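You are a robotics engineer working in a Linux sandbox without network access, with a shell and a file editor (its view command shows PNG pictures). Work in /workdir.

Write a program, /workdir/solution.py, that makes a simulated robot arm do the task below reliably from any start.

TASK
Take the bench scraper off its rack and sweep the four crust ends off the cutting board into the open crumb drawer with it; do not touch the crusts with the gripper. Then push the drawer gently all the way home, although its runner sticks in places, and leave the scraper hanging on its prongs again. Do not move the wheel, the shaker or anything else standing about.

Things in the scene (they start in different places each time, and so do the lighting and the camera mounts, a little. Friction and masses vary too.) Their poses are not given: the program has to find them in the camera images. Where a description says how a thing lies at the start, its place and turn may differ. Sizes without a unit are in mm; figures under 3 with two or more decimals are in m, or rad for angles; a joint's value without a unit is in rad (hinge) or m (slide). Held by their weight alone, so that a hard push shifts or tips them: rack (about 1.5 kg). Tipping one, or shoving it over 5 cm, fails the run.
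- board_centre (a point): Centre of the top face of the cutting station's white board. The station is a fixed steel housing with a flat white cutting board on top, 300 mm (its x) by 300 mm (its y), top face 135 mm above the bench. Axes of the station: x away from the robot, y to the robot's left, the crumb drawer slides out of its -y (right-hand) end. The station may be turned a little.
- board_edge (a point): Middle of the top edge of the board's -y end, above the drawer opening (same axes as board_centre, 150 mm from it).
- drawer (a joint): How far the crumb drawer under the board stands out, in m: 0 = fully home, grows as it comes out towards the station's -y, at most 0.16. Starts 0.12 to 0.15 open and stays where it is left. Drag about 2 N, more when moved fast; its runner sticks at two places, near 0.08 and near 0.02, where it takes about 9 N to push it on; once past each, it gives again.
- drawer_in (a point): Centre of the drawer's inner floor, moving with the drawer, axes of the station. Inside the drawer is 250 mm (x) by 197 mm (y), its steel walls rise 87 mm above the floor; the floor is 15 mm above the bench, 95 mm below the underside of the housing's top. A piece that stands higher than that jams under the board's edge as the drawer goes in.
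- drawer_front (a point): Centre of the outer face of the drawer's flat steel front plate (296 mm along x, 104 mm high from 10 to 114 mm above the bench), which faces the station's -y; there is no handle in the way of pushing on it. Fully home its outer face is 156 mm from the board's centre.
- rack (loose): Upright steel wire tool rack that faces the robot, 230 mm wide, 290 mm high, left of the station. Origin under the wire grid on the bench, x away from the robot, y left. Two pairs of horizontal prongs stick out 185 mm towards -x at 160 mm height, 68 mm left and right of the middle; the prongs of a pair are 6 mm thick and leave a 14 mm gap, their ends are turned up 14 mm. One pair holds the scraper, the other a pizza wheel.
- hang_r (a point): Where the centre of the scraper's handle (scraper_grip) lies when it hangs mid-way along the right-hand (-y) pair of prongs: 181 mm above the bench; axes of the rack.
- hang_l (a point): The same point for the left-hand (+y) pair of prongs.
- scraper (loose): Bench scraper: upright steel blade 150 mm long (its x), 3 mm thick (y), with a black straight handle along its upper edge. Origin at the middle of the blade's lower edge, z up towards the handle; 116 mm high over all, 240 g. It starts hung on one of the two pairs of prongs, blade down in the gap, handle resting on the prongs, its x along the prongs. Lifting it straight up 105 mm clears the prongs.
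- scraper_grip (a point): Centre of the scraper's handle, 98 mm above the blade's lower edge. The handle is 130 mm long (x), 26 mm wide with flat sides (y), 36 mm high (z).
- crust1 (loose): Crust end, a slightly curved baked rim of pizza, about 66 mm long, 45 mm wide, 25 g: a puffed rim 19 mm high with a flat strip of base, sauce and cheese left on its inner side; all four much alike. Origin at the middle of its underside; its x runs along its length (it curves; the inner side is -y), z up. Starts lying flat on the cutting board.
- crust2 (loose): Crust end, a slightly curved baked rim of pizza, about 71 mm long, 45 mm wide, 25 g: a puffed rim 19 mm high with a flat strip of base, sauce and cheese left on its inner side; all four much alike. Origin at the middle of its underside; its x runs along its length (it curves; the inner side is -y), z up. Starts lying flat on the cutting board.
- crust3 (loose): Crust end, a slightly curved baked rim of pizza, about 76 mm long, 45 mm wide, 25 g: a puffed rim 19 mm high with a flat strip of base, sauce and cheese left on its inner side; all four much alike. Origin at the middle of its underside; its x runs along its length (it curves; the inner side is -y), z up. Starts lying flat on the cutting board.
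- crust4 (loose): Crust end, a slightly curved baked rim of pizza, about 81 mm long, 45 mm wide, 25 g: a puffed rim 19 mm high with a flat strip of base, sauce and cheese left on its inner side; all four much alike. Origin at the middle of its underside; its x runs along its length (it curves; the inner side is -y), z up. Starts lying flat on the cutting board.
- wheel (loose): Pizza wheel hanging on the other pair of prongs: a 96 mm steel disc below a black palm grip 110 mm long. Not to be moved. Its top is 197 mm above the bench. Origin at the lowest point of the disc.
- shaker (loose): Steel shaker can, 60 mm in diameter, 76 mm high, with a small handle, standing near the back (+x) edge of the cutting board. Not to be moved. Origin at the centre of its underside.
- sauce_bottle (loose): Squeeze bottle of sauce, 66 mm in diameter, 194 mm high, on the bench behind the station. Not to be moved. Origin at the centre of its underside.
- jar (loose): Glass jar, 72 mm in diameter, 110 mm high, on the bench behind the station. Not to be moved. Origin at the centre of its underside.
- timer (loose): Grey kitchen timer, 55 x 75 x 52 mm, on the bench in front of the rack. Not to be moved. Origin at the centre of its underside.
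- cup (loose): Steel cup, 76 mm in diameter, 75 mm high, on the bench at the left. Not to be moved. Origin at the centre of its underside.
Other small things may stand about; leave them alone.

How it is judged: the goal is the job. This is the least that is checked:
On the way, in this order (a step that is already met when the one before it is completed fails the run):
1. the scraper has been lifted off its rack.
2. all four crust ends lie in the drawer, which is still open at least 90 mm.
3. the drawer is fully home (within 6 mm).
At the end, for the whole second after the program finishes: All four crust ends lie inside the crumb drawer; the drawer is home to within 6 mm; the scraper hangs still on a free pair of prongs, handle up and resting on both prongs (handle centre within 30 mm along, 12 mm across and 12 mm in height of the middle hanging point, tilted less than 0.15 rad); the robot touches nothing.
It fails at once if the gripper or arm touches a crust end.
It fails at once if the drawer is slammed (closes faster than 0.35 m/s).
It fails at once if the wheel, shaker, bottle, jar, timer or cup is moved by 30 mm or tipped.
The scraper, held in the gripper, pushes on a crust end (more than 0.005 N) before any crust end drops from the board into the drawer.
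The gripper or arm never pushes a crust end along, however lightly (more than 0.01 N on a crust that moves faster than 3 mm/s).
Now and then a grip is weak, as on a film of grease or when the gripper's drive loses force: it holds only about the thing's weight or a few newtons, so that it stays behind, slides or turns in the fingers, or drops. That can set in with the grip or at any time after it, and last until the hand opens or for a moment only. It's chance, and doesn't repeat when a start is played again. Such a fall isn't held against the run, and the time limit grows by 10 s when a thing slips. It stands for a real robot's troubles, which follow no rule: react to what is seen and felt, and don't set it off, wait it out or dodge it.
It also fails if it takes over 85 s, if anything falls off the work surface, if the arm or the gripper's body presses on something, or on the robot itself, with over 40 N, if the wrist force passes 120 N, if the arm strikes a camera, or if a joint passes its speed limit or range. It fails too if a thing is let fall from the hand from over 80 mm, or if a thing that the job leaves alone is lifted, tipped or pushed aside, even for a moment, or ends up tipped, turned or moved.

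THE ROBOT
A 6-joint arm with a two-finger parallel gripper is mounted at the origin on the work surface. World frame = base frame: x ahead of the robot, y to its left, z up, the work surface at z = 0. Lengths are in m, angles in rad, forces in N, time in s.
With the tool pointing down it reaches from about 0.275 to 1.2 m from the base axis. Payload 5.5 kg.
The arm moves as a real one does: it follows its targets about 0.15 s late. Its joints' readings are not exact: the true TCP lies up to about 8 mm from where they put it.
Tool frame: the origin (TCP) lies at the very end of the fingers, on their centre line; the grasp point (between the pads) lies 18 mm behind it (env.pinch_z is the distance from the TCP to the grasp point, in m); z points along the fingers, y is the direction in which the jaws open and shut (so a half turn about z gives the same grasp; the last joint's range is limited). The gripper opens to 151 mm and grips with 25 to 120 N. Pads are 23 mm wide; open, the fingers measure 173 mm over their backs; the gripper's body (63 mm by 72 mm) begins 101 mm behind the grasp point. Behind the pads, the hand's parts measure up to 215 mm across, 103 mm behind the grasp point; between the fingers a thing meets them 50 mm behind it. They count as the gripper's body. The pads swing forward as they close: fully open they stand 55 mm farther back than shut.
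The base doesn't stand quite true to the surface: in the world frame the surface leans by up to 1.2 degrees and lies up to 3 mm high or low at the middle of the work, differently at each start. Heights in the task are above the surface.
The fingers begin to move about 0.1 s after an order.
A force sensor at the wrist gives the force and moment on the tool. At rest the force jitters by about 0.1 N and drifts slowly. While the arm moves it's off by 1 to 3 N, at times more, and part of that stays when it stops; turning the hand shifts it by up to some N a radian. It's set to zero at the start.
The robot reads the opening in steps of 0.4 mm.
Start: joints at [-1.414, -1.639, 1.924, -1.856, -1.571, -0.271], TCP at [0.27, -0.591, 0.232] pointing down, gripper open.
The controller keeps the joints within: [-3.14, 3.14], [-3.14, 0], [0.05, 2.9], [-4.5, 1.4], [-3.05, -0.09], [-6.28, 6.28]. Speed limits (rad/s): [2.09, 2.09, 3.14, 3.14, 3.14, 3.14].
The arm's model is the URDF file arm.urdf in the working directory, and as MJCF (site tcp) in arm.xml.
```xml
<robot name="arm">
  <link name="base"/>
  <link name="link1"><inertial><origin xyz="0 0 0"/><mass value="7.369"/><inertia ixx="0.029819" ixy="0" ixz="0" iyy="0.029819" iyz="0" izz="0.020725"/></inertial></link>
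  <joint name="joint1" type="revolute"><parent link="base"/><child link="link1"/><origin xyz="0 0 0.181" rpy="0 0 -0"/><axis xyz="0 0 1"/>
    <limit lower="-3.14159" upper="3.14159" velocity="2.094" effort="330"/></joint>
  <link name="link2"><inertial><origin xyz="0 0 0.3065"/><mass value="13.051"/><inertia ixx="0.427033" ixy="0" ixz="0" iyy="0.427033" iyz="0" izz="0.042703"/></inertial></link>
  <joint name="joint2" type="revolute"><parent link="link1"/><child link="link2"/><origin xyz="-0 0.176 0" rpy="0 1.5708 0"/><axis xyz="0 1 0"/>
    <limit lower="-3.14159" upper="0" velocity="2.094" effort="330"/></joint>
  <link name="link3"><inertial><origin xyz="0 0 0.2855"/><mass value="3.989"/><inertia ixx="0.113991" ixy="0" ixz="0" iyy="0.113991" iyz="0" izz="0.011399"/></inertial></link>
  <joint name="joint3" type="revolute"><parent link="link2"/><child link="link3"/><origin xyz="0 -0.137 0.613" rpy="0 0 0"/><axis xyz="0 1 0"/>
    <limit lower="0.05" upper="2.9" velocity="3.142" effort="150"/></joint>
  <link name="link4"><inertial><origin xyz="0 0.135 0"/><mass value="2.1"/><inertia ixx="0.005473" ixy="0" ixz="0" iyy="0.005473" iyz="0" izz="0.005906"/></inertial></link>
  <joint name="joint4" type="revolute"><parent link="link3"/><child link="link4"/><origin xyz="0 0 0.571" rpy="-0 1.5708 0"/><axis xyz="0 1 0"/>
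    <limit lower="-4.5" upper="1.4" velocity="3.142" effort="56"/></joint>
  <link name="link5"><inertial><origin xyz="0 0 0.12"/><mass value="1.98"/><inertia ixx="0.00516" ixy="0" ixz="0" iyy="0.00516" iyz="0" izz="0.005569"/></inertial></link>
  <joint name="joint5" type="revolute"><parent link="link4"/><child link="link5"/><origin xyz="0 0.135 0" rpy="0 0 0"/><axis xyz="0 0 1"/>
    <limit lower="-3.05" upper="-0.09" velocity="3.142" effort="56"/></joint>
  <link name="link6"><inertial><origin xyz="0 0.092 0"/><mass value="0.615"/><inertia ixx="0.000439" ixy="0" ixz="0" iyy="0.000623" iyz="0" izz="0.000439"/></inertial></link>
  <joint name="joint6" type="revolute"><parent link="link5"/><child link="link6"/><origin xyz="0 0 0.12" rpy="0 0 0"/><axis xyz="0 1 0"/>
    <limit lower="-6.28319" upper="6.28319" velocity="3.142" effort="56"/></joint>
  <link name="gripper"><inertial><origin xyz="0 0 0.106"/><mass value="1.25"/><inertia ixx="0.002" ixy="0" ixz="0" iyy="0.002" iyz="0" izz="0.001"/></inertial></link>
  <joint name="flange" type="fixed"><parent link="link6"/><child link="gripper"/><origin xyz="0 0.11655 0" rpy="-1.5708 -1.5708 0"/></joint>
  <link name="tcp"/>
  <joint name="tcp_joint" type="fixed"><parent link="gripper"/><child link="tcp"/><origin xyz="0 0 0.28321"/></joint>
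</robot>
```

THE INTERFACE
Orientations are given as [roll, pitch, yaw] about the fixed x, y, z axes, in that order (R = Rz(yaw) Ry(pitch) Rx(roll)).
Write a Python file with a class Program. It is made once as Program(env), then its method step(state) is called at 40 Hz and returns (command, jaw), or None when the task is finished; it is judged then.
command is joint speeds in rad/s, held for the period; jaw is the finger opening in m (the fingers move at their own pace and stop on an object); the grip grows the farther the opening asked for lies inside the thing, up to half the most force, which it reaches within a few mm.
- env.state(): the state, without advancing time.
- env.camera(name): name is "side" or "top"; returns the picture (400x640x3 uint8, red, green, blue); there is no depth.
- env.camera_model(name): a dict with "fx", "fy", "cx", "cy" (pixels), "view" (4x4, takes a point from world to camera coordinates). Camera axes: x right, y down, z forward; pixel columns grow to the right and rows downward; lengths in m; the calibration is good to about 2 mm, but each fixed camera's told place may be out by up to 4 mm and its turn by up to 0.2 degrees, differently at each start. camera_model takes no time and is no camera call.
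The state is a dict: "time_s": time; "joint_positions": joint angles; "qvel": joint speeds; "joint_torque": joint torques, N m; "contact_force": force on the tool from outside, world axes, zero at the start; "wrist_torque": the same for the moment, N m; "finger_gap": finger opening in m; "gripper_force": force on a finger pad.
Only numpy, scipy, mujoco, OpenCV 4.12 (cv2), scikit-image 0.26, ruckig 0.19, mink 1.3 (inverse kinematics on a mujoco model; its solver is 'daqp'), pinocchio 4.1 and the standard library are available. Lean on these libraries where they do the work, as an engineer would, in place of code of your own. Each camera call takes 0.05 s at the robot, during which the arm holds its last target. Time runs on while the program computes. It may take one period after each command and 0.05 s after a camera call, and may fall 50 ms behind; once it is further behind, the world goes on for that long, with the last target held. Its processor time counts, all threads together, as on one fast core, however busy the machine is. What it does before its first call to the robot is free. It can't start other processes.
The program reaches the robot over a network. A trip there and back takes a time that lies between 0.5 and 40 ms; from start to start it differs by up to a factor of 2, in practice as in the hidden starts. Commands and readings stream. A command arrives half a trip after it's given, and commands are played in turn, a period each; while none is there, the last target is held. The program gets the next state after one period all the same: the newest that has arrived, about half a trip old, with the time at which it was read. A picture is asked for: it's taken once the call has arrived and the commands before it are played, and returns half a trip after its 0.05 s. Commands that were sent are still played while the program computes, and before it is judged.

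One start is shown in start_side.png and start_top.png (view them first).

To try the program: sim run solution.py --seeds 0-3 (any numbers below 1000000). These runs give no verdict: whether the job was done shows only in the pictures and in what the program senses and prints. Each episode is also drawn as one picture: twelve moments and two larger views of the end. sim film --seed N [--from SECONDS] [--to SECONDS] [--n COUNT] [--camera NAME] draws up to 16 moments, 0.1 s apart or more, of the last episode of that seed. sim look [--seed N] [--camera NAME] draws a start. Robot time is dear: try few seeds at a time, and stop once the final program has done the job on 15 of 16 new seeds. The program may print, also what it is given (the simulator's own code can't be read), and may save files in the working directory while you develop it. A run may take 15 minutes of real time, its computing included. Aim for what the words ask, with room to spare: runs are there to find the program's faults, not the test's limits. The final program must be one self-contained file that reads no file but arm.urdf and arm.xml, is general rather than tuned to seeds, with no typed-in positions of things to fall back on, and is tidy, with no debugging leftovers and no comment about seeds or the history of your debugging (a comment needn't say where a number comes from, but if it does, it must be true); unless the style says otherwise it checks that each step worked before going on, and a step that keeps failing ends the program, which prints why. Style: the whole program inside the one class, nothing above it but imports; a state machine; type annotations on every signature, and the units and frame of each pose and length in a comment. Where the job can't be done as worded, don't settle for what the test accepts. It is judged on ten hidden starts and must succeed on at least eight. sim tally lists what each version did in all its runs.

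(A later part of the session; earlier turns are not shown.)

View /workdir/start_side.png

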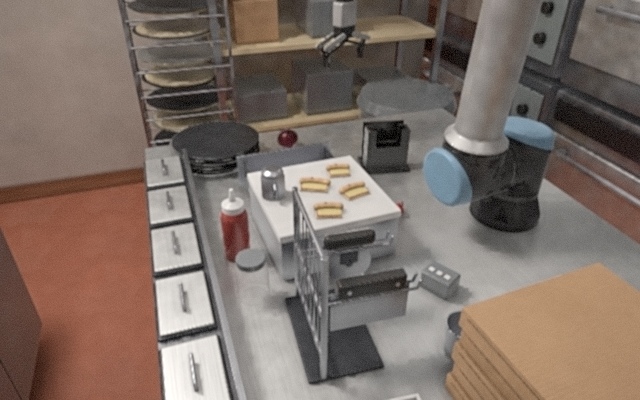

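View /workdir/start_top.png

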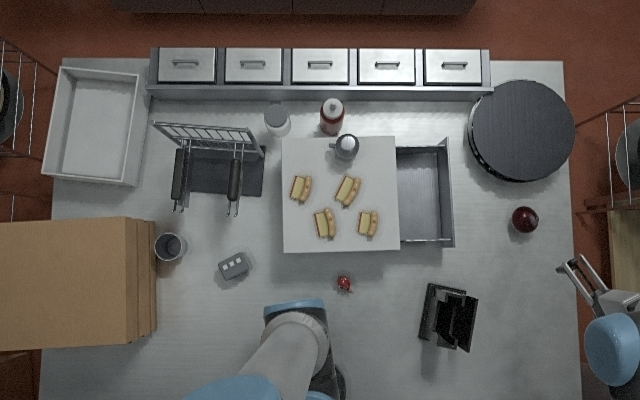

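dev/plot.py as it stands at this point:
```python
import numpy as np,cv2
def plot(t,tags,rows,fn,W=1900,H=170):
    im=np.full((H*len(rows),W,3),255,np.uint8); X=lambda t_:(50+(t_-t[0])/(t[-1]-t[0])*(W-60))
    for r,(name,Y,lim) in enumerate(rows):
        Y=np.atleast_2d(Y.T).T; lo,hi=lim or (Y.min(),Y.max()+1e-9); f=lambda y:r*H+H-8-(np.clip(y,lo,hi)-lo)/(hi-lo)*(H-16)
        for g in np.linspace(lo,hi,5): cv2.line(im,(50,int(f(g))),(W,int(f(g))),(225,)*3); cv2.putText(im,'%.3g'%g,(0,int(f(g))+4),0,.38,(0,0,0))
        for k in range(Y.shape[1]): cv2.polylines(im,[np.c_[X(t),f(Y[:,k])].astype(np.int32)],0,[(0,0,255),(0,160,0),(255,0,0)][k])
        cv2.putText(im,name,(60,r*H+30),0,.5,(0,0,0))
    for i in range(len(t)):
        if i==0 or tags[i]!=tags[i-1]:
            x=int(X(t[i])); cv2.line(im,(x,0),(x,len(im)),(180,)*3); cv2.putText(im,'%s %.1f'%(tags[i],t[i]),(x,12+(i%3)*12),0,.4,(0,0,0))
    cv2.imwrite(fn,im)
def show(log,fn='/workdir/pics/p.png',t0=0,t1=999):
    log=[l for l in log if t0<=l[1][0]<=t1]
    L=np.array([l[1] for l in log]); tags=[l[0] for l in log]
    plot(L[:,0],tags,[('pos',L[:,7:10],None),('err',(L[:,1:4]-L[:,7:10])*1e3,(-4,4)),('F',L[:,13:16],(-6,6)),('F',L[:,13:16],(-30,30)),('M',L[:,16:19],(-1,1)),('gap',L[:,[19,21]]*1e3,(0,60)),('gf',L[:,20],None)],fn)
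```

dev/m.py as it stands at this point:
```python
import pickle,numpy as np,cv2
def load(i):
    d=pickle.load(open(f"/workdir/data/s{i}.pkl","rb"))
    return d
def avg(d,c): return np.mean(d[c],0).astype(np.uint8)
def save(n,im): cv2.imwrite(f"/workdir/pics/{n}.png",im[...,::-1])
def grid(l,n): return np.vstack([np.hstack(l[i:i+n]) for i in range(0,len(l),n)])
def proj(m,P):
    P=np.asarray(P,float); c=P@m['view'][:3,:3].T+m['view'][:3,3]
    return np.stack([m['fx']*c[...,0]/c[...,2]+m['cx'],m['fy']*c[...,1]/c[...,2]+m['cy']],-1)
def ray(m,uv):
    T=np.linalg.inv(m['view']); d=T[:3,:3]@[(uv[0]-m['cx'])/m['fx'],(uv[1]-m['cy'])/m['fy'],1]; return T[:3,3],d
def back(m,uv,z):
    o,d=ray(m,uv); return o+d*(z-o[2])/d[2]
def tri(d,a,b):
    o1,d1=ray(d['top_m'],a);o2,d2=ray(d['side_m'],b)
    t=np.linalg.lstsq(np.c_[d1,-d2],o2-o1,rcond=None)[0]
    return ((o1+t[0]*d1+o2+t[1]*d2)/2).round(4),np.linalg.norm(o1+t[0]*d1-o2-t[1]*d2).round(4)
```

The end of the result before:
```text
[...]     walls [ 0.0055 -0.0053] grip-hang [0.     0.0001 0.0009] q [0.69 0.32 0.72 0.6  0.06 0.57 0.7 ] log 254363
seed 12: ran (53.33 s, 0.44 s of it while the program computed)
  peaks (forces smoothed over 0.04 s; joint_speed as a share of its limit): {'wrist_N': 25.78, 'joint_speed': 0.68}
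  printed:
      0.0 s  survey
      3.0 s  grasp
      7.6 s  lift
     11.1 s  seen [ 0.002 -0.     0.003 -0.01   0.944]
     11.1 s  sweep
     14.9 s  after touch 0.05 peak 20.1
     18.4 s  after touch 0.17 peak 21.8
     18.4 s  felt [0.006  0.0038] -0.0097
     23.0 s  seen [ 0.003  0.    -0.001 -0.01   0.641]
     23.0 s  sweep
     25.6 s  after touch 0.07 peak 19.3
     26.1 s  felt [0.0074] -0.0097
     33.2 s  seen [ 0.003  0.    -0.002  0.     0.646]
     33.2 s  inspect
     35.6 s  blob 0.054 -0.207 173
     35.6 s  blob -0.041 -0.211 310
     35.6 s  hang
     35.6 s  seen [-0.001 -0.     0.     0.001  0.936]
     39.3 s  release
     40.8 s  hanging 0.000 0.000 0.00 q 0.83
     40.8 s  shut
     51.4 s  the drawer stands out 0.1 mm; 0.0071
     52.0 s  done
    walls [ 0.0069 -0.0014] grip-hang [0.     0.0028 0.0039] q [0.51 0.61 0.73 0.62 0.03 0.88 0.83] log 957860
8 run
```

```bash
cd /workdir/dev; python -c "
from plot import *;from m import *
np.set_printoptions(suppress=True,linewidth=200,precision=4)
l=[]
for r in (516608,765573,414115):
  log,im,_=pickle.load(open(f'../data/run_{r}.pkl','rb'))
  if r==765573: show(log,t0=5,t1=11)
  l+=[cv2.resize(i[3][130:370,240:460],None,fx=2.5,fy=2.5) for i in (im[1],im[2],im[-1])]
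  L=np.array([x[1] for x in log if x[0]=='lift']); print(L[20:44:2][:,[0,2,8,9,13,14,15,16,17,18,19,20]])
save('a',grid(l,3))
log,im,_=pickle.load(open(f'../data/run_269234.pkl','rb'))
L=np.array([x[1] for x in log if 25.3<x[1][0]<26]); print(L[:,[0,3,9,13,14,15,16,17,18,19,20]])
"
```

View /workdir/pics/p.png

View /workdir/pics/a.png

```text
[[ 8.05    0.1956  0.1955  0.1926 -1.784  -0.1546 -2.5955 -0.384  -0.0198 -0.0571  0.024  60.1278]
 [ 8.1     0.1956  0.1955  0.193  -1.7047 -0.0026 -3.1354 -0.3872 -0.0198 -0.0519  0.024  60.1339]
 [ 8.15    0.1956  0.1955  0.1932 -1.85   -0.0994 -3.3342 -0.3923 -0.0457 -0.0556  0.024  60.1373]
 [ 8.2     0.1956  0.1955  0.1933 -1.7141 -0.2093 -3.4216 -0.3915 -0.0571 -0.0482  0.024  60.1407]
 [ 8.25    0.1958  0.1955  0.1933 -1.6952 -0.3746 -3.4994 -0.3914 -0.0605 -0.0509  0.024  60.14  ]
 [ 8.3     0.1965  0.1955  0.1934 -1.7544 -0.442  -3.4943 -0.4105 -0.0541 -0.0513  0.024  60.1373]
 [ 8.35    0.1972  0.1956  0.1934 -1.3372 -0.9727 -3.6882 -0.5803 -0.0882 -0.0787  0.024  60.1393]
 [ 8.4     0.1954  0.1958  0.1934 -1.5805 -2.2373 -3.4092 -1.1779 -0.1318 -0.175   0.024  60.2038]
 [ 8.45    0.1948  0.196   0.1934 -1.3695 -1.1376 -3.2175 -0.8839 -0.164  -0.1481  0.024  60.2197]
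 [ 8.5     0.1941  0.1958  0.1933 -1.6026 -0.5048 -3.0542 -0.4897 -0.1264 -0.082   0.024  60.2663]
 [ 8.55    0.1954  0.1954  0.1932 -1.885   1.0197 -2.9118  0.116   0.0263  0.0223  0.024  60.27  ]
 [ 8.6     0.1955  0.1949  0.1931 -1.8757  0.4767 -2.6594  0.0123  0.0213  0.0234  0.024  60.2732]]
[[ 8.0167  0.1849  0.1848  0.1893  0.506  -2.9176 -2.8605 -0.3127 -0.0504  0.1154  0.024  60.1164]
 [ 8.0667  0.1849  0.1848  0.1898  0.578  -2.8097 -2.9696 -0.3286 -0.0526  0.1201  0.024  60.1215]
 [ 8.1167  0.1849  0.1848  0.19    0.4884 -2.377  -2.8968 -0.3229 -0.0904  0.1178  0.024  60.1237]
 [ 8.1667  0.1849  0.1848  0.1901  0.5684 -2.4002 -2.7938 -0.3317 -0.0807  0.1196  0.024  60.126 ]
 [ 8.2167  0.1851  0.1848  0.1901  0.4212 -2.5404 -2.9593 -0.3353 -0.0852  0.1121  0.024  60.1292]
 [ 8.2667  0.1858  0.1848  0.1901  0.6367 -2.4472 -3.0513 -0.3477 -0.0917  0.1209  0.024  60.1252]
 [ 8.3167  0.1865  0.1849  0.1901  0.7753 -3.117  -2.8502 -0.5542 -0.107   0.1469  0.024  60.1316]
 [ 8.3667  0.1848  0.1851  0.1901  0.2628 -3.4118 -2.9828 -0.6867  0.0425  0.1678  0.024  60.1509]
 [ 8.4167  0.1841  0.1854  0.1901  0.2392 -2.1585 -2.5898 -0.3848  0.0385  0.1411  0.024  60.1608]
 [ 8.4667  0.1852  0.1852  0.19    0.6094 -1.5251 -2.6897  0.019  -0.0166  0.0626  0.024  60.2024]
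 [ 8.5167  0.1852  0.1848  0.1899  0.5428 -1.7505 -2.8722  0.0472  0.0066  0.0473  0.024  60.1993]
 [ 8.5667  0.1851  0.1847  0.1899  0.3302 -1.8443 -2.9384  0.0338 -0.009   0.0464  0.024  60.2017]]
[[ 8.25    0.3395  0.3394  0.1925 -1.0707 -1.2694 -2.2902 -0.0479  0.0511  0.077   0.024  60.109 ]
 [ 8.3     0.3395  0.3394  0.1929 -1.1498 -1.5195 -2.4497 -0.0518  0.0588  0.0741  0.024  60.1133]
 [ 8.35    0.3395  0.3394  0.1931 -1.0323 -1.5764 -2.5748 -0.0423  0.0655  0.0694  0.024  60.1154]
 [ 8.4     0.3395  0.3394  0.1931 -1.0355 -1.6558 -2.8251 -0.0581  0.0481  0.0697  0.024  60.1224]
 [ 8.45    0.3397  0.3394  0.1931 -1.024  -1.6184 -2.6776 -0.0531  0.0492  0.0726  0.024  60.1239]
 [ 8.5     0.3403  0.3394  0.1932 -1.0233 -1.6389 -2.7106 -0.0579  0.0457  0.0742  0.024  60.126 ]
 [ 8.55    0.341   0.3395  0.1932 -0.9537 -1.6395 -2.705  -0.0862  0.045   0.0675  0.024  60.1271]
 [ 8.6     0.3417  0.3398  0.1932 -1.0438 -1.3754 -2.5356 -0.0757  0.0529  0.0727  0.024  60.1203]
 [ 8.65    0.3398  0.3402  0.1932 -0.799  -4.2979 -2.3962 -1.2104  0.0482  0.0414  0.024  60.2404]
 [ 8.7     0.3391  0.3404  0.1931 -0.7748 -3.3208 -2.2533 -0.8473  0.0424 -0.0145  0.024  60.259 ]
 [ 8.75    0.3384  0.3402  0.193  -0.8055 -1.5173 -2.5695 -0.0059  0.0595  0.0779  0.024  60.1968]
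 [ 8.8     0.3377  0.3398  0.193  -1.0318 -1.287  -2.479  -0.0149  0.0681  0.0795  0.024  60.2041]]
[[25.3083  0.2303  0.2326 -3.4553 -0.377  -1.8952 -0.0132  0.1411 -0.0948  0.024  60.2074]
 [25.3333  0.2299  0.2322 -3.5056 -0.5416 -1.8955 -0.0145  0.132  -0.0872  0.024  60.207 ]
 [25.3583  0.2295  0.2318 -3.5853 -0.1598 -2.2269 -0.0142  0.1223 -0.0878  0.024  60.2071]
 [25.3833  0.2291  0.2314 -3.1517 -0.3976 -2.3926 -0.0198  0.1296 -0.0894  0.024  60.2076]
 [25.4083  0.2287  0.231  -3.3698 -0.2235 -2.5111 -0.0084  0.1253 -0.0839  0.024  60.2066]
 [25.4333  0.2283  0.2306 -3.3176  0.0691 -2.2683 -0.0082  0.1144 -0.0874  0.024  60.2063]
 [25.4583  0.2279  0.2302 -3.2617 -0.3227 -2.3497 -0.0147  0.1189 -0.085   0.024  60.2066]
 [25.4833  0.2275  0.2298 -3.244  -0.3887 -2.3136 -0.0168  0.1193 -0.0806  0.024  60.2071]
 [25.5083  0.2271  0.2294 -3.2026 -0.5924 -2.8116 -0.0117  0.1253 -0.0748  0.024  60.2066]
 [25.5333  0.2267  0.229  -2.8247 -0.6777 -3.0133 -0.0022  0.1055 -0.0801  0.024  60.2065]
 [25.5583  0.2263  0.2286 -3.0433 -0.5252 -2.7054  0.0057  0.1128 -0.0949  0.024  60.2064]
 [25.5833  0.2259  0.2282 -3.4821 -0.4975 -2.8218  0.0028  0.1188 -0.0814  0.024  60.2065]
 [25.6083  0.2255  0.2278 -3.4972 -0.4464 -2.9462 -0.009   0.1212 -0.081   0.024  60.2068]
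 [25.6333  0.2251  0.2274 -3.9759 -0.5118 -1.5626  0.0276  0.1138 -0.0794  0.024  60.4161]
 [25.6583  0.2271  0.2271 -4.18   -0.3641  0.6283  0.0693  0.173  -0.0729  0.024  60.6574]
 [25.6833  0.2273  0.2268 -4.5188 -0.287   2.7713  0.0948  0.1847 -0.068   0.024  60.8878]
 [25.7083  0.2277  0.2266 -4.7866 -0.3672  4.2039  0.0788  0.1899 -0.0723  0.024  61.1513]
 [25.7333  0.2281  0.2266 -4.5126 -0.1116  3.9861  0.1624  0.0567 -0.0645  0.024  61.2752]
 [25.7583  0.2285  0.2267 -2.5231 -0.5806  0.8924 -0.0658 -0.5685 -0.0873  0.024  60.7652]
 [25.7833  0.2286  0.2269 -2.6329 -0.4195  0.2697 -0.0448 -0.4378 -0.1002  0.024  60.656 ]
 [25.8083  0.2286  0.2271 -2.7659 -0.3348 -0.653  -0.0178 -0.268  -0.0754  0.024  60.5582]
 [25.8333  0.2286  0.2273 -2.6372 -0.6282 -1.3934 -0.0277 -0.1052 -0.0819  0.024  60.4464]
 [25.8583  0.2286  0.2275 -3.0684 -0.4145 -2.2035 -0.0197  0.042  -0.0745  0.024  60.349 ]
 [25.8833  0.2286  0.2277 -3.4722 -0.5409 -2.5315 -0.0023  0.1418 -0.0832  0.024  60.2881]
 [25.9083  0.2286  0.2279 -3.302  -0.594  -2.6305  0.0032  0.1228 -0.0844  0.024  60.2828]
 [25.9333  0.2286  0.228  -3.499  -0.5717 -2.9556 -0.0107  0.1273 -0.0828  0.024  60.2828]
 [25.9583  0.2286  0.2281 -3.4293 -0.6515 -2.5959 -0.0209  0.1223 -0.0829  0.024  60.2825]
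 [25.9833  0.2286  0.2282 -3.6406 -0.6061 -2.6646 -0.0047  0.1287 -0.0828  0.024  60.283 ]]
```

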